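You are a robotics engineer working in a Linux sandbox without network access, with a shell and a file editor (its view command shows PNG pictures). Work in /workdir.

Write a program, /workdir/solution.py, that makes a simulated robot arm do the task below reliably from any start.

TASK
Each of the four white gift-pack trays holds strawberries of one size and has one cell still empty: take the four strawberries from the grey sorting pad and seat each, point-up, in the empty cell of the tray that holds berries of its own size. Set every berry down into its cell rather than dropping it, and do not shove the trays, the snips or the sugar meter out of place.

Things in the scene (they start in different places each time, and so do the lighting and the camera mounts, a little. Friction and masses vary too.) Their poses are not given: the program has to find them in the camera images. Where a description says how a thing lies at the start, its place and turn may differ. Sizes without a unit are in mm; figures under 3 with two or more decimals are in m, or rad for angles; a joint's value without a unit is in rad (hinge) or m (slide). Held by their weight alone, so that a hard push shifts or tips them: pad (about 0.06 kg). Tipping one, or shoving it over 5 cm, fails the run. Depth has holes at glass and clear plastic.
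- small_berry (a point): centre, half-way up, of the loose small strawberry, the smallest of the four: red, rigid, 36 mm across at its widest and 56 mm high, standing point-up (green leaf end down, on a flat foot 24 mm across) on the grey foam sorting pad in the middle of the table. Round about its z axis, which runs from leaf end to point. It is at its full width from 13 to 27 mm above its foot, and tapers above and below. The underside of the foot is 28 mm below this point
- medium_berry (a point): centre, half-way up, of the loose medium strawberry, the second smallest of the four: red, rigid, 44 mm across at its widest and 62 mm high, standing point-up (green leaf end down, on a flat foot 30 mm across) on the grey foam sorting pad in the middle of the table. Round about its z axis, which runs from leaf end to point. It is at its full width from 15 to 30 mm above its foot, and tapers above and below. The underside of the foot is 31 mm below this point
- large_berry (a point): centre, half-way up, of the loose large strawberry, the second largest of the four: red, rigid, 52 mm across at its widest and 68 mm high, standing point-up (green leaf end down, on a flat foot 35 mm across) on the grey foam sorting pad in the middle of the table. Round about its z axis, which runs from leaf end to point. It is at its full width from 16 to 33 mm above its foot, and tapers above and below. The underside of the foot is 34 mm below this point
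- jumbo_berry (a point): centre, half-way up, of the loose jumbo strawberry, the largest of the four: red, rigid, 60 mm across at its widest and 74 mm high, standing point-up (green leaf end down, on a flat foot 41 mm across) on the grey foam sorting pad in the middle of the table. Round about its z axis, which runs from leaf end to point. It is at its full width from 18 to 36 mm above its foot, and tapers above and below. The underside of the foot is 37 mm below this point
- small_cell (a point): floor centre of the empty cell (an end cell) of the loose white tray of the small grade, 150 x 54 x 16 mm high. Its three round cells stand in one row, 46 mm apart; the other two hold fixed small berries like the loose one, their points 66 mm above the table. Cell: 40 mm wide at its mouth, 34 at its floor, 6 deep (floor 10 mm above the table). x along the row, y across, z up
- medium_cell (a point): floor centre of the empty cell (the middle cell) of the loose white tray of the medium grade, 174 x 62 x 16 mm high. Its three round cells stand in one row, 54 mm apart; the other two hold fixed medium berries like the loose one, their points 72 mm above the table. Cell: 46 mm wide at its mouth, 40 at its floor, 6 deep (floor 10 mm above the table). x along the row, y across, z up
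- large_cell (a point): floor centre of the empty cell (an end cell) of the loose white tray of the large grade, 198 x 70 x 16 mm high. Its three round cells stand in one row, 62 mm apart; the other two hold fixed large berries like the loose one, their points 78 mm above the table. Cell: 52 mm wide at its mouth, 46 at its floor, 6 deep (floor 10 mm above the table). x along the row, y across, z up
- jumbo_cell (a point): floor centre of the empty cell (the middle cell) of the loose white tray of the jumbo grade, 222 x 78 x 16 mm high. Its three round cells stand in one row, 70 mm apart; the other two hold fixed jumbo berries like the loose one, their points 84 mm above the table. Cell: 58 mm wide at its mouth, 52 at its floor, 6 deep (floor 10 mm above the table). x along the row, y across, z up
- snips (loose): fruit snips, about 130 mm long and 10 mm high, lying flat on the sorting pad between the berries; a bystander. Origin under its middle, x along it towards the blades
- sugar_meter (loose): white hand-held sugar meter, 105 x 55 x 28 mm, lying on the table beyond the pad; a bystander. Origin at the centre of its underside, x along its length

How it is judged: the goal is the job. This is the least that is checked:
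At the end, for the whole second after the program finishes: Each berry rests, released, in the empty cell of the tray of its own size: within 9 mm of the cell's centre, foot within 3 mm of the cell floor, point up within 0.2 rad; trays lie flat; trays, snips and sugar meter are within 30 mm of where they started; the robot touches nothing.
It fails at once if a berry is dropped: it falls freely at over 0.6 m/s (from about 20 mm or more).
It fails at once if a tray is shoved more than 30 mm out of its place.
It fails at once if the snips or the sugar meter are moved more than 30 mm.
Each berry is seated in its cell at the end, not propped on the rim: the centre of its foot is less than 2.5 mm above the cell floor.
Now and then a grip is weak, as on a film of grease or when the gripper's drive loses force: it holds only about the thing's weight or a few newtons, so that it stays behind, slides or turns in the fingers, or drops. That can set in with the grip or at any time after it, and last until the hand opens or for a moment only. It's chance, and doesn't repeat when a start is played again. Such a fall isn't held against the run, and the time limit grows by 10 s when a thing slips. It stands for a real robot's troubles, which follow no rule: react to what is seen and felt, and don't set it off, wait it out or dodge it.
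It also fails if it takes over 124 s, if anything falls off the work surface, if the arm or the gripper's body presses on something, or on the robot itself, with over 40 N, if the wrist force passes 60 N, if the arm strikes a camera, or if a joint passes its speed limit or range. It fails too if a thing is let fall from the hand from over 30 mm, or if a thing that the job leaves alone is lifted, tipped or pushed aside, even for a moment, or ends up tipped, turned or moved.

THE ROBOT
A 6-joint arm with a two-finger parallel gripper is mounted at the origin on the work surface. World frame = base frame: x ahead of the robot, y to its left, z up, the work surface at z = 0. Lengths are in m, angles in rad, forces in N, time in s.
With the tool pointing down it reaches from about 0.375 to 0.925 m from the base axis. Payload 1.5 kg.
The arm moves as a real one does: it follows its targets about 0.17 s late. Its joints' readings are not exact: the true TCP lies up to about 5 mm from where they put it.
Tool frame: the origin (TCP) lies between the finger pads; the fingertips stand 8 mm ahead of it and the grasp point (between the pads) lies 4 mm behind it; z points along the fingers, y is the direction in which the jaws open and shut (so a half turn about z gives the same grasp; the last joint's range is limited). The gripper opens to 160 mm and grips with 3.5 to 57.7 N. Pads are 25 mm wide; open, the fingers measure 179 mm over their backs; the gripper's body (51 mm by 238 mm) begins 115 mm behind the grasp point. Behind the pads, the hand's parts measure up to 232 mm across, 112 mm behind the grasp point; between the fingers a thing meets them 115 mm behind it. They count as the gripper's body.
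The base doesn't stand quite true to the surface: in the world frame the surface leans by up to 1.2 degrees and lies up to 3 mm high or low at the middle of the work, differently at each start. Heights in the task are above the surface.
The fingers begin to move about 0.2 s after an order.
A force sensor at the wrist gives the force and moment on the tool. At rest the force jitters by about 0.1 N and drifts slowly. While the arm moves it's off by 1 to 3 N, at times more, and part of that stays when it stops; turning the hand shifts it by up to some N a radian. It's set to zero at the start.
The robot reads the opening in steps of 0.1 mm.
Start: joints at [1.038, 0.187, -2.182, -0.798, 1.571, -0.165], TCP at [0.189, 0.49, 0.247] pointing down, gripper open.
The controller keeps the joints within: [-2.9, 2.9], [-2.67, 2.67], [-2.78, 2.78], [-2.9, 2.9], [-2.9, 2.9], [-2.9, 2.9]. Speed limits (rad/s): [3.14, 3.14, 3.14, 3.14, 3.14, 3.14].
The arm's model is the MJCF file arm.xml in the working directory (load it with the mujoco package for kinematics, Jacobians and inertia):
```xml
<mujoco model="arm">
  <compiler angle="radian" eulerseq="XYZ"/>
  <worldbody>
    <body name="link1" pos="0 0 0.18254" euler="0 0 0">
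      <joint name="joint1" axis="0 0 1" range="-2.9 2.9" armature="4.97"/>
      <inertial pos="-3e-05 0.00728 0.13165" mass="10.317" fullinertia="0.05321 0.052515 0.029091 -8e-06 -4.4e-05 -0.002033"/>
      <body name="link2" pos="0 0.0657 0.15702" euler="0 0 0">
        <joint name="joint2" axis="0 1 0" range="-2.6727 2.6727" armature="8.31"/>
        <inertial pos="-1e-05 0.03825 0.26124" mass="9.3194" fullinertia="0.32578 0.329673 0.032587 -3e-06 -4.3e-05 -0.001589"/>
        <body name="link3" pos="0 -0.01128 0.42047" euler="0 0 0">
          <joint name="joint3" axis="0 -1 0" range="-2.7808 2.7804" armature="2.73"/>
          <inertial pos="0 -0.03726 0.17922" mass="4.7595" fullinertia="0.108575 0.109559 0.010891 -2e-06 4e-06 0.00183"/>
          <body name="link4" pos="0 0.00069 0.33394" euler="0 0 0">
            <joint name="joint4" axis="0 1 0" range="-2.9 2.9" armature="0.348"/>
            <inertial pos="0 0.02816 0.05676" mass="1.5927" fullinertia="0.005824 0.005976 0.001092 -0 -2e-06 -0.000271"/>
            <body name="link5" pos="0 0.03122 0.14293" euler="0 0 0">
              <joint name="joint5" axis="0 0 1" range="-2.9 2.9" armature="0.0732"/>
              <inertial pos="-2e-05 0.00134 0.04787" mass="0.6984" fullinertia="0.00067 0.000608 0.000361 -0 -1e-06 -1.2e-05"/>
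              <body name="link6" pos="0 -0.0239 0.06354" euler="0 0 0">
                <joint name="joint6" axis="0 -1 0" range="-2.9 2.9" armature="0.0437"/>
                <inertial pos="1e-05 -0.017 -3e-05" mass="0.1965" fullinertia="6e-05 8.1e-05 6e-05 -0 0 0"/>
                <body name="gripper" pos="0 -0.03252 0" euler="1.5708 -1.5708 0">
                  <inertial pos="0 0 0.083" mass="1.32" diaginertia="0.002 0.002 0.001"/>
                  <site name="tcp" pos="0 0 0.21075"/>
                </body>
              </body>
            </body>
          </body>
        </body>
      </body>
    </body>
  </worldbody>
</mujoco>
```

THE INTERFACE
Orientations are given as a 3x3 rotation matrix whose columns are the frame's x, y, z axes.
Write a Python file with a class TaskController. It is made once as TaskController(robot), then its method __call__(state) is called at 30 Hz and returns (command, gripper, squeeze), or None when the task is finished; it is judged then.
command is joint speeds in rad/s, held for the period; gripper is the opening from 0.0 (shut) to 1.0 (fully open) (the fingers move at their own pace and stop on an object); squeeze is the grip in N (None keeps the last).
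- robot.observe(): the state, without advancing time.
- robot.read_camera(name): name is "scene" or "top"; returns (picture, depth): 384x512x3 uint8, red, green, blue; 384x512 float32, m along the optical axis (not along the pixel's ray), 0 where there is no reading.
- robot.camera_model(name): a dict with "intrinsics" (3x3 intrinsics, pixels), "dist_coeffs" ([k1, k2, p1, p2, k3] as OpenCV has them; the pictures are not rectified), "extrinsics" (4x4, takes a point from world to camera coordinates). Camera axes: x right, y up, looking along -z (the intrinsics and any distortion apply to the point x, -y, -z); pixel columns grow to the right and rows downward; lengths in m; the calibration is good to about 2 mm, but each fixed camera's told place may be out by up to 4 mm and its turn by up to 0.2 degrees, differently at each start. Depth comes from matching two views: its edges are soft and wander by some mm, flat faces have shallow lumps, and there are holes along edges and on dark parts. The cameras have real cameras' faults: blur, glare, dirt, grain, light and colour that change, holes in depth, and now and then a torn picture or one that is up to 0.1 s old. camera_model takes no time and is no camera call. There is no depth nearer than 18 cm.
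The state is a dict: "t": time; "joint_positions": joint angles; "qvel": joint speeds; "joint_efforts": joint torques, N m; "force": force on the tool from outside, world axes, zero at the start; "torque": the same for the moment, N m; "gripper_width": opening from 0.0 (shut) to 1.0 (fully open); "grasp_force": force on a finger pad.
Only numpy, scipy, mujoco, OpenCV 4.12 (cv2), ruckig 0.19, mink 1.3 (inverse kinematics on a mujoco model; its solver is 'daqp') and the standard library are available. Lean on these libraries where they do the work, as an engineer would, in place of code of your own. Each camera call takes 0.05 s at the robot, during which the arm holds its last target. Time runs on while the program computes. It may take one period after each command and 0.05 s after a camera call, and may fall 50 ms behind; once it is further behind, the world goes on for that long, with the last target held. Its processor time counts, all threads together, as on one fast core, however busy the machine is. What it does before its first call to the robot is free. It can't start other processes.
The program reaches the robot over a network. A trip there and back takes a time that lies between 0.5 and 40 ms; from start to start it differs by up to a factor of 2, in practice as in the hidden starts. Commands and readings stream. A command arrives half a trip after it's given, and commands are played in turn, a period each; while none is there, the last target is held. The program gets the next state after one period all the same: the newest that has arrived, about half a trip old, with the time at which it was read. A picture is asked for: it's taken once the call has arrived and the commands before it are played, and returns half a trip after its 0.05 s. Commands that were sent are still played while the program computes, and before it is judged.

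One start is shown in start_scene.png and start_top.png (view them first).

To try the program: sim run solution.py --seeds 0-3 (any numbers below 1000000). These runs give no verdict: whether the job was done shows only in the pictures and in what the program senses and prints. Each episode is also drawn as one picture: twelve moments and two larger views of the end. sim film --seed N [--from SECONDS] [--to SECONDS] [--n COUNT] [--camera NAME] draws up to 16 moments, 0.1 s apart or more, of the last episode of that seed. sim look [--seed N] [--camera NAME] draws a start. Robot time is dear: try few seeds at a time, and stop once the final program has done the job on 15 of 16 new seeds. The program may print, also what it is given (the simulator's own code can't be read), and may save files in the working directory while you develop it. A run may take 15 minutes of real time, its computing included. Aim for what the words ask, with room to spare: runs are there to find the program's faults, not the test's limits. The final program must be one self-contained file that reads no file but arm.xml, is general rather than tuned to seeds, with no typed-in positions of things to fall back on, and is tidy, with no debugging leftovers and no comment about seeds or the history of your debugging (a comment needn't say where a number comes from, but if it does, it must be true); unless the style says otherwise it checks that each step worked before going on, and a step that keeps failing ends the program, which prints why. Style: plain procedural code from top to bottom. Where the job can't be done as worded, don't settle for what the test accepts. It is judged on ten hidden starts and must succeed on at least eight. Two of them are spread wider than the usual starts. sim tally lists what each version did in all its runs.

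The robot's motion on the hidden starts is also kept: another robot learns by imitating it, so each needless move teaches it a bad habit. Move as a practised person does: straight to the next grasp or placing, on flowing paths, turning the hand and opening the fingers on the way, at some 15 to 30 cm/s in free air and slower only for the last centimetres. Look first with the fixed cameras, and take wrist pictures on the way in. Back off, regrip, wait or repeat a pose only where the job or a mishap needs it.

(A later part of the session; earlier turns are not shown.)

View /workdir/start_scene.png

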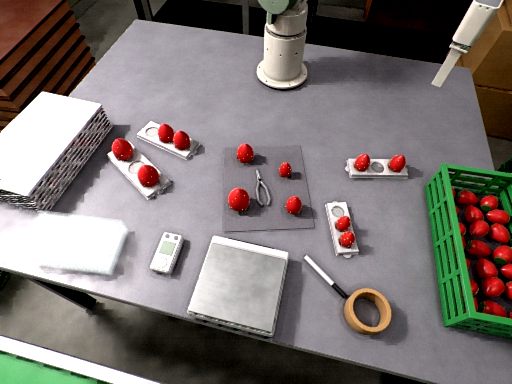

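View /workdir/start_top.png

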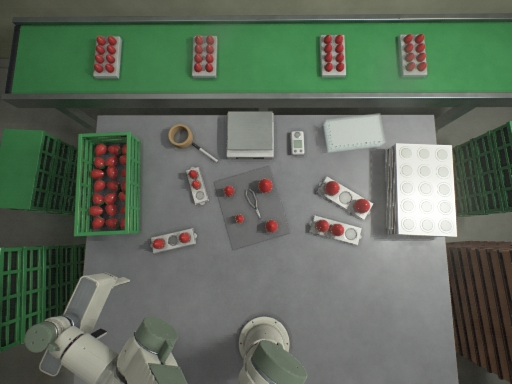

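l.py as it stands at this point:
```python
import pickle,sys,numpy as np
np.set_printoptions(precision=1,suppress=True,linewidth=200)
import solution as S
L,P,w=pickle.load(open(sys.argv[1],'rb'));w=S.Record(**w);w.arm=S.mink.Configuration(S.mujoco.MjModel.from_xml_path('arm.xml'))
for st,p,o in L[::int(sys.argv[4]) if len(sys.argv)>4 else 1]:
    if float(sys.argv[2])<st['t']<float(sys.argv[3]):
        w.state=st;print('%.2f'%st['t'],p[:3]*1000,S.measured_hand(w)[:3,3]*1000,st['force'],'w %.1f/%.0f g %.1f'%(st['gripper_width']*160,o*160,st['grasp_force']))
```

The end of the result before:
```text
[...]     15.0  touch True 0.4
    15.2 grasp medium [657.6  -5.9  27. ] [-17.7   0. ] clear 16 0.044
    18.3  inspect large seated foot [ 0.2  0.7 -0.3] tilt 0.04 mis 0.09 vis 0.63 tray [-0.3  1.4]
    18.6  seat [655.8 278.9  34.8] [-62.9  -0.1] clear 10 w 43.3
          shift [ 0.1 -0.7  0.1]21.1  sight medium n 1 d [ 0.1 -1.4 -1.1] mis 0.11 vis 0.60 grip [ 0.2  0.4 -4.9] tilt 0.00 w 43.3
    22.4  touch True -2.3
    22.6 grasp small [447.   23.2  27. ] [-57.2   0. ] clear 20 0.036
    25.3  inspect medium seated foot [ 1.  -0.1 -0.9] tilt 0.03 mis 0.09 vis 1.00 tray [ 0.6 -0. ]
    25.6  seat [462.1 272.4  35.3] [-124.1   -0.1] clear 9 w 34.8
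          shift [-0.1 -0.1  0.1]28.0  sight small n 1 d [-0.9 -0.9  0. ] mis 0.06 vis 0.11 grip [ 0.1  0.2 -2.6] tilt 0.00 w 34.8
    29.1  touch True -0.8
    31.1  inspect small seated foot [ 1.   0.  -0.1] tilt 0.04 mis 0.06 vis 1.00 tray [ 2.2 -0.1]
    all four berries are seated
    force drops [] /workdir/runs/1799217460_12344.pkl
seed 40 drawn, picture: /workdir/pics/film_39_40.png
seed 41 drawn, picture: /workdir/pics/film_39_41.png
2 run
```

```bash
cd /workdir; python l.py runs/1799217460_12344.pkl 14.6 15.6
```

```text
14.61 [ 311.3 -278.7   34.8] [ 311.  -279.3   37.7] [ 0.9  0.4 -0.3] w 51.3/0 g 15.0
14.64 [ 311.3 -278.7   34.3] [ 311.1 -279.4   37.2] [ 1.3  0.4 -0.5] w 51.3/0 g 15.0
14.68 [ 311.3 -278.7   33.8] [ 311.3 -279.6   36.9] [ 1.2 -0.   0.1] w 51.3/0 g 15.0
14.71 [ 311.3 -278.7   33.4] [ 311.4 -279.8   36.5] [1.  0.2 0.2] w 51.3/0 g 15.0
14.74 [ 311.3 -278.7   32.9] [ 311.5 -279.9   36.2] [1.2 0.3 0.2] w 51.3/0 g 15.0
14.78 [ 311.3 -278.7   32.4] [ 311.6 -280.    35.8] [1.4 0.4 0.4] w 51.3/0 g 15.0
14.81 [ 311.3 -278.7   32. ] [ 311.8 -280.2   35.5] [ 1.5 -0.   1.1] w 51.3/0 g 15.0
14.84 [ 311.3 -278.7   31.5] [ 311.9 -280.3   35.1] [1.7 0.  0.9] w 51.3/0 g 15.0
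14.88 [ 311.3 -278.7   31. ] [ 311.9 -280.2   34.6] [ 1.8 -0.2  0.7] w 51.3/0 g 15.0
14.91 [ 311.3 -278.7   31.9] [ 312.  -280.3   34.4] [0.2 2.7 9.3] w 51.3/0 g 15.1
14.94 [ 311.3 -278.7   32.7] [ 312.1 -280.4   34.3] [-1.3  4.3 13.1] w 51.3/0 g 15.1
14.97 [ 311.3 -278.7   32.7] [ 312.2 -280.5   34.3] [-2.6  5.9 19.1] w 51.3/66 g 15.1
15.01 [ 311.3 -278.7   32.7] [ 312.3 -280.7   34.3] [-3.1  6.6 20.9] w 51.3/66 g 15.1
15.04 [ 311.3 -278.7   32.7] [ 312.3 -280.8   34.3] [-3.   6.5 20.2] w 51.3/66 g 15.1
15.07 [ 311.3 -278.7   32.7] [ 312.3 -280.8   34.3] [-2.5  5.9 17.8] w 51.3/66 g 15.1
15.11 [ 311.3 -278.7   32.7] [ 312.3 -280.8   34.3] [-2.4  5.4 17. ] w 51.3/66 g 15.1
15.14 [ 311.3 -278.7   32.7] [ 312.3 -280.8   34.3] [-1.8  5.  14.8] w 51.3/66 g 15.1
15.18 [ 311.3 -278.7   32.7] [ 312.3 -280.8   34.3] [-1.7  4.8 14.5] w 51.3/66 g 15.1
15.21 [ 311.3 -278.7   32.7] [ 312.2 -280.6   33.9] [0.8 0.6 0.6] w 52.9/66 g 0.0
15.24 [ 311.3 -278.7   32.7] [ 311.7 -280.1   33.1] [ 1.2  0.3 -0.2] w 57.0/66 g 0.0
15.28 [ 311.3 -278.7   32.9] [ 311.2 -279.6   32.7] [-0.1  0.6 -1. ] w 61.4/66 g 0.0
15.31 [ 311.3 -278.7   33.3] [ 311.5 -279.8   33. ] [0.7 0.7 0.4] w 63.8/66 g 0.0
15.34 [ 311.3 -278.7   34.1] [ 311.7 -279.9   33. ] [1.3 0.1 0.3] w 64.9/66 g 0.0
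15.38 [ 311.3 -278.7   35.4] [ 311.4 -279.8   32.8] [ 0.5  0.4 -0.3] w 65.4/66 g 0.0
15.41 [ 311.3 -278.7   37.3] [ 311.2 -279.6   32.7] [ 0.3  0.4 -0. ] w 65.7/66 g 0.0
15.44 [ 311.3 -278.7   39.9] [ 311.3 -279.6   32.8] [ 1.4  0.5 -0.2] w 65.8/66 g 0.0
15.47 [ 311.3 -278.7   43.4] [ 311.3 -279.6   33.2] [ 1.8  0.4 -0.1] w 66.0/66 g 0.0
15.51 [ 311.3 -278.7   47.5] [ 311.2 -279.6   33.8] [ 0.8  0.4 -0.4] w 66.0/66 g 0.0
15.54 [ 311.3 -278.7   52.3] [ 311.2 -279.6   34.8] [ 1.3  0.1 -1. ] w 66.0/66 g 0.0
15.57 [ 311.3 -278.7   57.7] [ 311.2 -279.6   36.4] [ 1.4  0.3 -0.4] w 66.0/66 g 0.0
```

```bash
cd /workdir; sim run solution.py --seeds 100-107; sim run solution.py --seeds 108-115
```

```text
seed 100: ran (39.63 s, 1.17 s of it while the program computed)
  peaks (forces smoothed over 0.04 s; joint_speed as a share of its limit): {'wrist_N': 10.65, 'joint_speed': 0.34}
  printed:
    20.3 s: the medium berry did not reach its cell; looking for it
    all four berries are seated
seed 101: ran (37.18 s, 0.62 s of it while the program computed)
  peaks (forces smoothed over 0.04 s; joint_speed as a share of its limit): {'wrist_N': 11.14, 'joint_speed': 0.26}
  printed:
    19.7 s: the medium berry did not reach its cell; looking for it
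    all four berries are seated
seed 102: ran (33.91 s, 0.41 s of it while the program computed)
  peaks (forces smoothed over 0.04 s; joint_speed as a share of its limit): {'wrist_N': 9.24, 'joint_speed': 0.24}
  printed:
    all four berries are seated
seed 103: ran (33.27 s, 0.53 s of it while the program computed)
  peaks (forces smoothed over 0.04 s; joint_speed as a share of its limit): {'wrist_N': 8.14, 'joint_speed': 0.38}
  printed:
    all four berries are seated
seed 104: ran (36.78 s, 0.64 s of it while the program computed)
  peaks (forces smoothed over 0.04 s; joint_speed as a share of its limit): {'wrist_N': 13.35, 'joint_speed': 0.39}
  printed:
    12.2 s: the large berry did not reach its cell; looking for it
    all four berries are seated
seed 105: ran (34.05 s, 0.4 s of it while the program computed)
  peaks (forces smoothed over 0.04 s; joint_speed as a share of its limit): {'wrist_N': 11.4, 'joint_speed': 0.42}
  printed:
    all four berries are seated
seed 106: ran (33.44 s, 0.36 s of it while the program computed)
  peaks (forces smoothed over 0.04 s; joint_speed as a share of its limit): {'wrist_N': 11.26, 'joint_speed': 0.47}
  printed:
    all four berries are seated
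seed 107: ran (33.32 s, 0.51 s of it while the program computed)
  peaks (forces smoothed over 0.04 s; joint_speed as a share of its limit): {'wrist_N': 9.97, 'joint_speed': 0.45}
  printed:
    all four berries are seated
seed 100 drawn, picture: /workdir/pics/film_47_100.png
seed 101 drawn, picture: /workdir/pics/film_47_101.png
seed 102 drawn, picture: /workdir/pics/film_47_102.png
seed 103 drawn, picture: /workdir/pics/film_47_103.png
seed 104 drawn, picture: /workdir/pics/film_47_104.png
seed 105 drawn, picture: /workdir/pics/film_47_105.png
seed 106 drawn, picture: /workdir/pics/film_47_106.png
seed 107 drawn, picture: /workdir/pics/film_47_107.png
8 run
seed 108: ran (34.53 s, 0.57 s of it while the program computed)
  peaks (forces smoothed over 0.04 s; joint_speed as a share of its limit): {'wrist_N': 10.62, 'joint_speed': 0.34}
  printed:
    all four berries are seated
seed 109: ran (34.02 s, 0.54 s of it while the program computed)
  peaks (forces smoothed over 0.04 s; joint_speed as a share of its limit): {'wrist_N': 8.59, 'joint_speed': 0.32}
  printed:
    all four berries are seated
seed 110: ran (31.48 s, 0.53 s of it while the program computed)
  peaks (forces smoothed over 0.04 s; joint_speed as a share of its limit): {'wrist_N': 11.95, 'joint_speed': 0.59}
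  printed:
    all four berries are seated
seed 111: ran (32.38 s, 0.38 s of it while the program computed)
  peaks (forces smoothed over 0.04 s; joint_speed as a share of its limit): {'wrist_N': 13.86, 'joint_speed': 0.32}
  printed:
    all four berries are seated
seed 112: ran (32.9 s, 0.42 s of it while the program computed)
  peaks (forces smoothed over 0.04 s; joint_speed as a share of its limit): {'wrist_N': 10.38, 'joint_speed': 0.34}
  printed:
    all four berries are seated
seed 113: ran (33.79 s, 0.34 s of it while the program computed)
  peaks (forces smoothed over 0.04 s; joint_speed as a share of its limit): {'wrist_N': 8.83, 'joint_speed': 0.34}
  printed:
    all four berries are seated
seed 114: ran (32.48 s, 0.36 s of it while the program computed)
  peaks (forces smoothed over 0.04 s; joint_speed as a share of its limit): {'wrist_N': 11.26, 'joint_speed': 0.32}
  printed:
    all four berries are seated
seed 115: ran (33.52 s, 0.49 s of it while the program computed)
  peaks (forces smoothed over 0.04 s; joint_speed as a share of its limit): {'wrist_N': 10.37, 'joint_speed': 0.38}
  printed:
    all four berries are seated
seed 108 drawn, picture: /workdir/pics/film_55_108.png
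seed 109 drawn, picture: /workdir/pics/film_55_109.png
seed 110 drawn, picture: /workdir/pics/film_55_110.png
seed 111 drawn, picture: /workdir/pics/film_55_111.png
seed 112 drawn, picture: /workdir/pics/film_55_112.png
seed 113 drawn, picture: /workdir/pics/film_55_113.png
seed 114 drawn, picture: /workdir/pics/film_55_114.png
seed 115 drawn, picture: /workdir/pics/film_55_115.png
8 run
```

```bash
cd /workdir; python - <<'E'
import cv2,glob,numpy as np
for name,seeds in (('a',range(100,108)),('b',range(108,116))):
    T=[]
    for s in seeds:
        im=cv2.imread(glob.glob('pics/film_*_%d.png'%s)[0])
        end=im[675:,600:][110:350,90:530];st=cv2.resize(im[:225,:300],(600,450),interpolation=cv2.INTER_CUBIC)[110:350,90:530]
        t=cv2.resize(np.hstack([st,end]),None,fx=1.15,fy=1.15,interpolation=cv2.INTER_CUBIC);cv2.putText(t,str(s),(5,20),0,.7,(0,255,255),2);T.append(t)
    cv2.imwrite('pics/end_%s.png'%name,np.vstack([np.hstack(T[i:i+2]) for i in range(0,8,2)]))
E
sim tally | tail -20; python -m pyflakes solution.py 2>&1 | head; sed -n 1,70p solution.py
```

View /workdir/pics/end_a.png

View /workdir/pics/end_b.png

```text
version 1, grab.py: 1 runs, on seeds 0; peak wrist force 0 N, highest fall 0 mm, largest shift of a thing to be left alone 0 mm
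version 2, grab.py: 11 runs, on seeds 1-11; peak wrist force 0 N, highest fall 0 mm, largest shift of a thing to be left alone 0 mm
version 3, exp.py: 1 runs, on seeds 1; peak wrist force 17 N, highest fall 0 mm, largest shift of a thing to be left alone 4 mm
version 4, dbg.py: 2 runs, on seeds 2-3; peak wrist force 17 N, highest fall 0 mm, largest shift of a thing to be left alone 2 mm
version 5, dbg.py: 6 runs, on seeds 20-25; peak wrist force 16 N, highest fall 3 mm, largest shift of a thing to be left alone 7 mm
version 6, dbg.py: 6 runs, on seeds 20,24-28; peak wrist force 14 N, highest fall 0 mm, largest shift of a thing to be left alone 6 mm
version 7, inj.py: 4 runs, on seeds 30-33; peak wrist force 36 N, highest fall 71 mm, largest shift of a thing to be left alone 9 mm
version 8, inj2.py: 2 runs, on seeds 33-34; peak wrist force 3 N, highest fall 44 mm, largest shift of a thing to be left alone 0 mm
version 9, inj.py: 4 runs, on seeds 35-38; peak wrist force 10 N, highest fall 92 mm, largest shift of a thing to be left alone 26 mm
version 10, dbg.py: 2 runs, on seeds 40-41; peak wrist force 20 N, highest fall 0 mm, largest shift of a thing to be left alone 2 mm
version 11, solution.py as it stands: 16 runs, on seeds 100-115; peak wrist force 14 N, highest fall 0 mm, largest shift of a thing to be left alone 2 mm
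"""Seat four strawberries, point up, each in the empty cell of the tray of its own size.

The berries are found by fitting their known shape to red outlines and depth in the two fixed
cameras; the two fixed berries of a tray give its empty cell. Each loose berry is carried to just
above its cell, lined up by one look, and lowered until the wrist feels the cell floor.
Positions are in the table frame: the base frame, levelled so that the surface is z = 0.
A hand pose is (x, y, z, yaw, pitch) of the TCP; pitch leans the hand about its jaw axis.
"""
from types import SimpleNamespace as Record

import cv2
import mink
import mujoco
import numpy as np
import ruckig
from scipy.spatial.distance import cdist
from scipy.spatial.transform import Rotation

# ---------------------------------------------------------------- the things

GRADES = [
    Record(name="small", width=0.036, height=0.056, spacing=0.046, end_cell=True),
    Record(name="medium", width=0.044, height=0.062, spacing=0.054, end_cell=False),
    Record(name="large", width=0.052, height=0.068, spacing=0.062, end_cell=True),
    Record(name="jumbo", width=0.060, height=0.074, spacing=0.070, end_cell=False),
]
# A berry's side, foot to point: (share of the full radius, share of the height).
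PROFILE = np.array([(0.675, 0.0), (0.92, 0.10), (1.0, 0.235), (1.0, 0.485),
                    (0.86, 0.65), (0.635, 0.80), (0.32, 0.93), (0.04, 1.0)])
CELL_FLOOR = 0.010
PAD_TOP = 0.003
UP = np.array([0.0, 0.0, 1.0])

# ---------------------------------------------------------------- the robot

PERIOD = 1 / 30
CAMERAS = ("scene", "top")
START_JOINTS = np.array([1.038, 0.187, -2.182, -0.798, 1.571, -0.165])
REACH = 0.95
FULL_OPENING = 0.160
SQUEEZE = 15.0
GRASP_GAP = 0.028  # opening beyond a berry's width, to take it
RELEASE_GAP = 0.014  # and to let it go
GRIP_HEIGHT = 0.028  # of the grasp point over the foot: the pads then cover every grade's full width
SPEED = 0.28
LEVEL_RAMP, UPRIGHT_RAMP = (0.9, 5.0), (0.7, 3.5)  # acceleration and jerk, across and up or down
TURN_TRAVEL = (0.2, 0.35)  # a radian of yaw, and of pitch, takes as long as this much travel
INNER_RADIUS = 0.42  # paths bow outward to keep this far from the base
BLEND_STEPS = 15  # periods by which the legs of a move overlap
HOVER = 0.026  # height of the foot over the cell floor for the lining-up look
TOUCH_FORCE, LIGHT_TOUCH_FORCE = 2.5, 1.2  # the light one counts once the floor is due
BUMP_FORCE = 9.0
MAX_PITCH = 1.1
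TURN_COST = 0.4  # per radian, on the scale of the other costs of a hand pose
TRIES = 6

# How far a fit may move a berry: standard deviations of (x, y, z, turn about x, y, z).
STANDING = (0.02, 0.02, 1e-4, 1e-4, 1e-4, 1e-4)
STANDING_ANY_HEIGHT = (0.02, 0.02, 0.003, 1e-4, 1e-4, 1e-4)
SETTLED = (0.01, 0.01, 0.002, 0.2, 0.2, 0.2)
FALLEN = (0.02, 0.02, 0.006, 0.6, 0.6, 0.6)
HELD = (0.006, 0.006, 0.003, 1e-4, 1e-4, 1e-4)
SLIPPED = (0.012, 0.008, 0.012, 0.1, 0.6, 0.1)


class Failure(Exception):
    """A step that cannot be made to work; it ends the program."""


# ---------------------------------------------------------------- shapes
```

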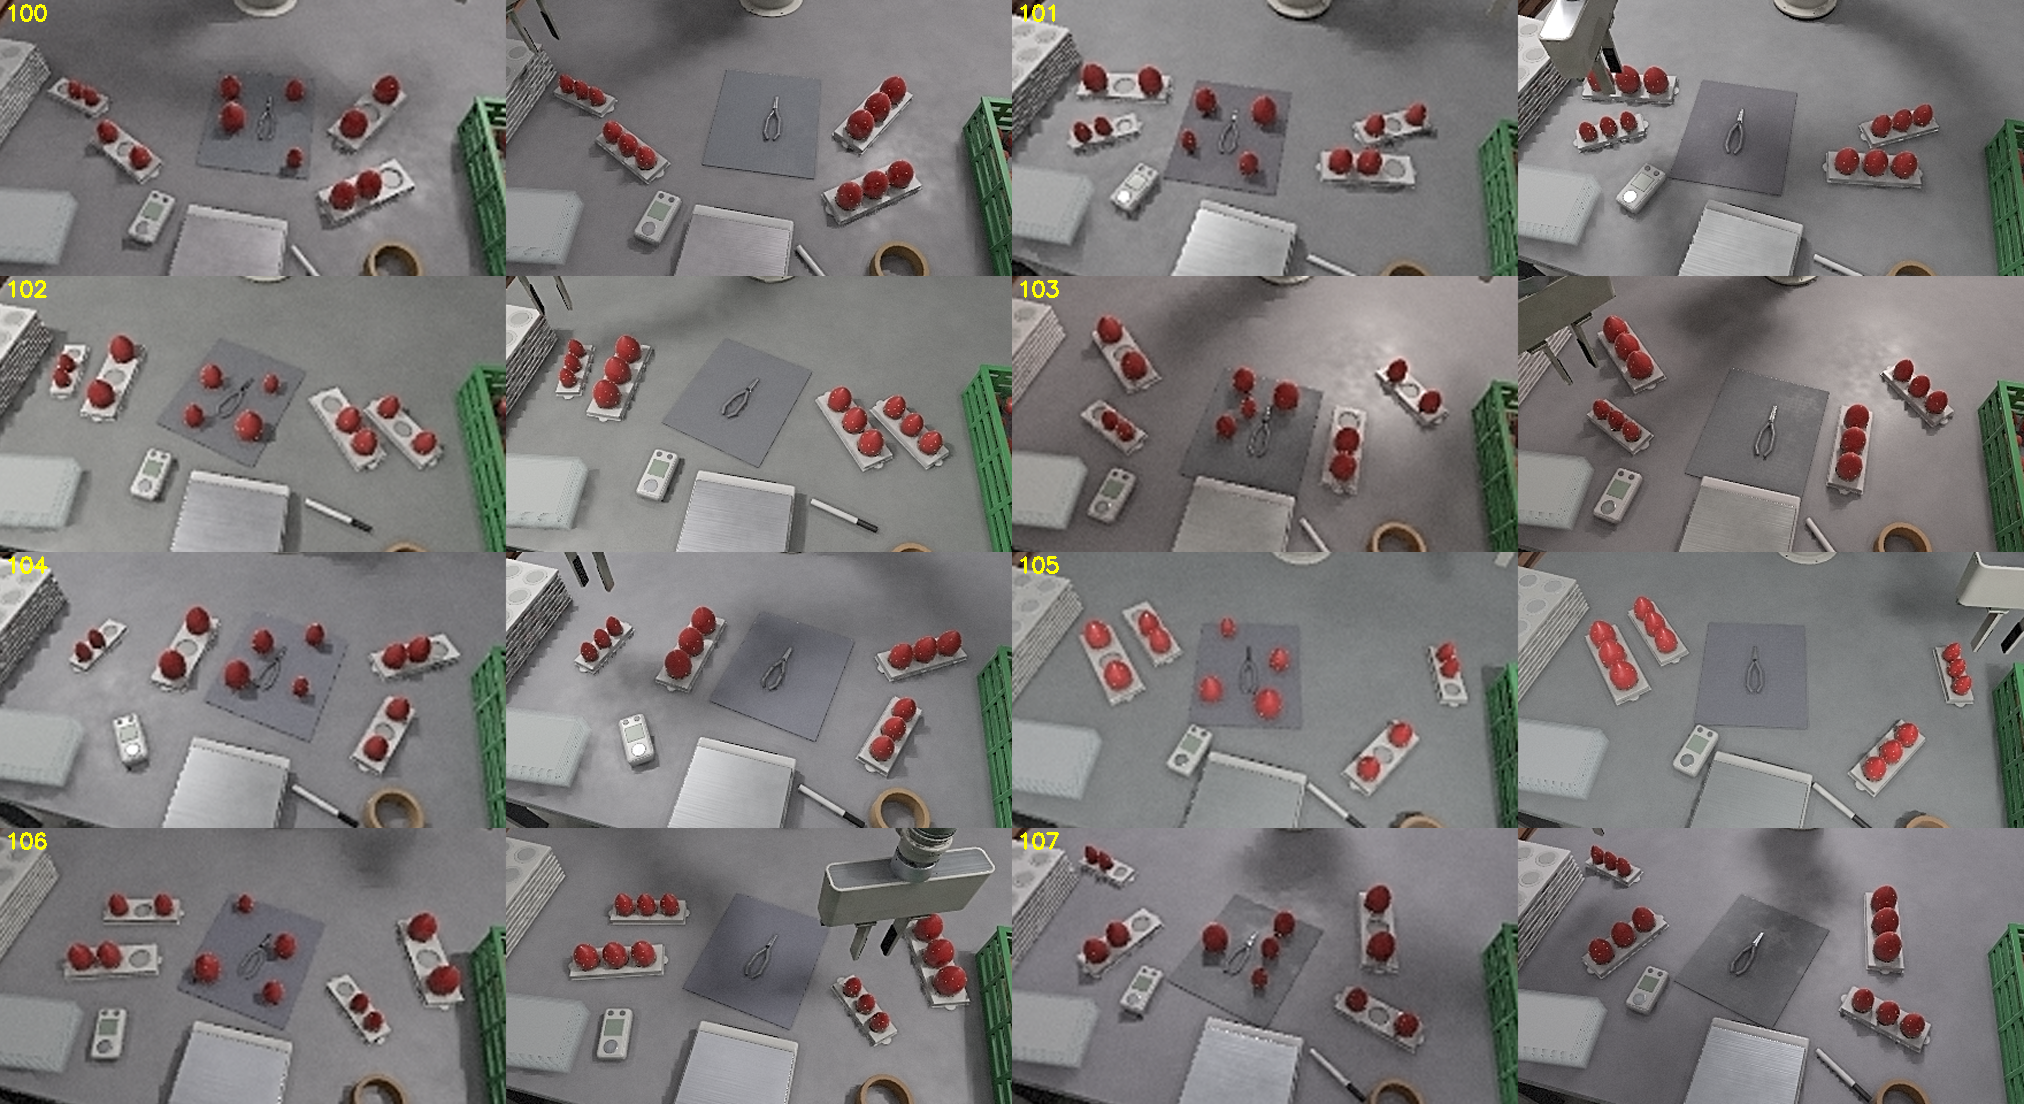

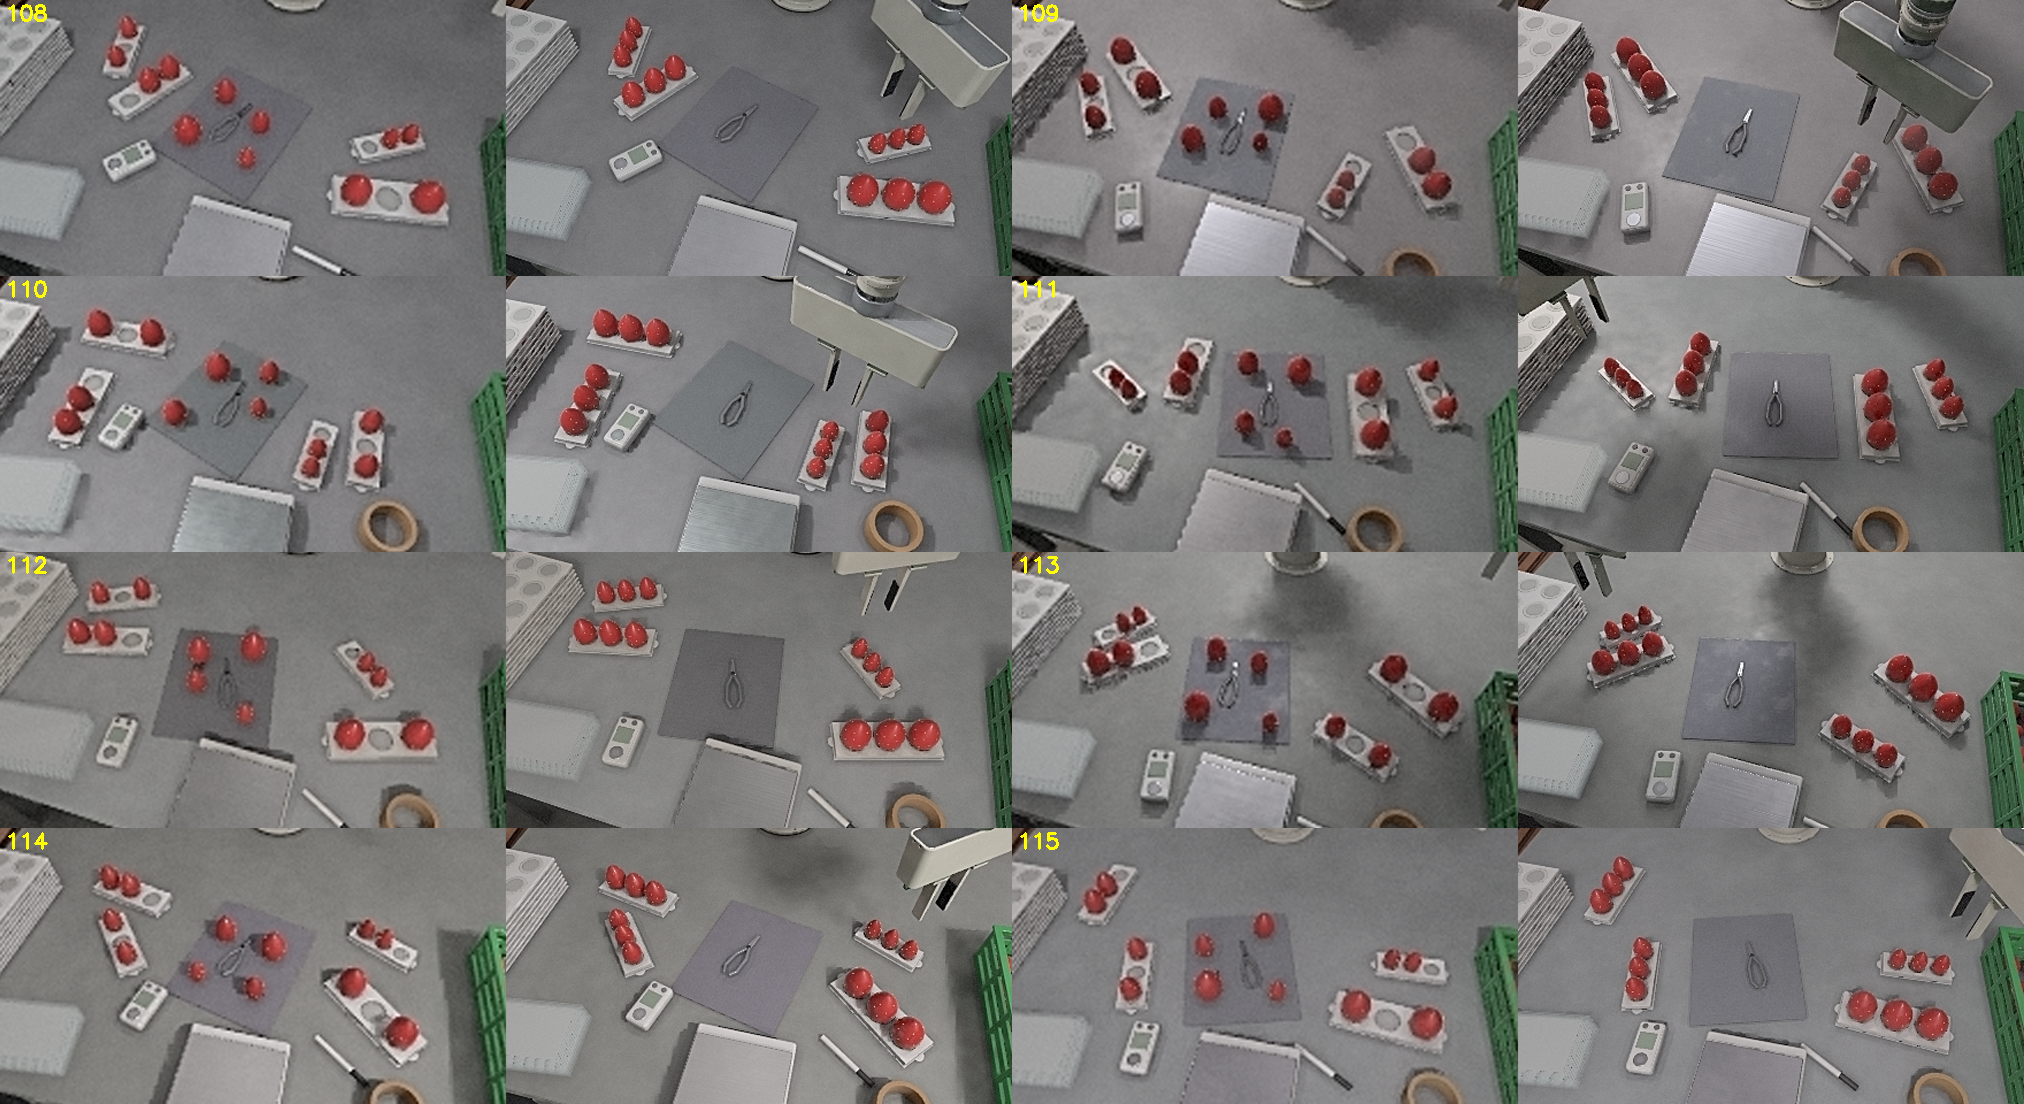

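```bash
cd /workdir; mkdir -p dev; for f in *.py *.pkl data runs; do [ "$f" = solution.py ] || mv "$f" dev/; done; rm -rf __pycache__; ls; grep -n -i -e seed -e debug -e 'open(' solution.py; sim tally | tail -1
```

```text
arm.xml
dev
pics
solution.py
start_scene.png
start_top.png
version 11, solution.py as it stands: 16 runs, on seeds 100-115; peak wrist force 14 N, highest fall 0 mm, largest shift of a thing to be left alone 2 mm
```

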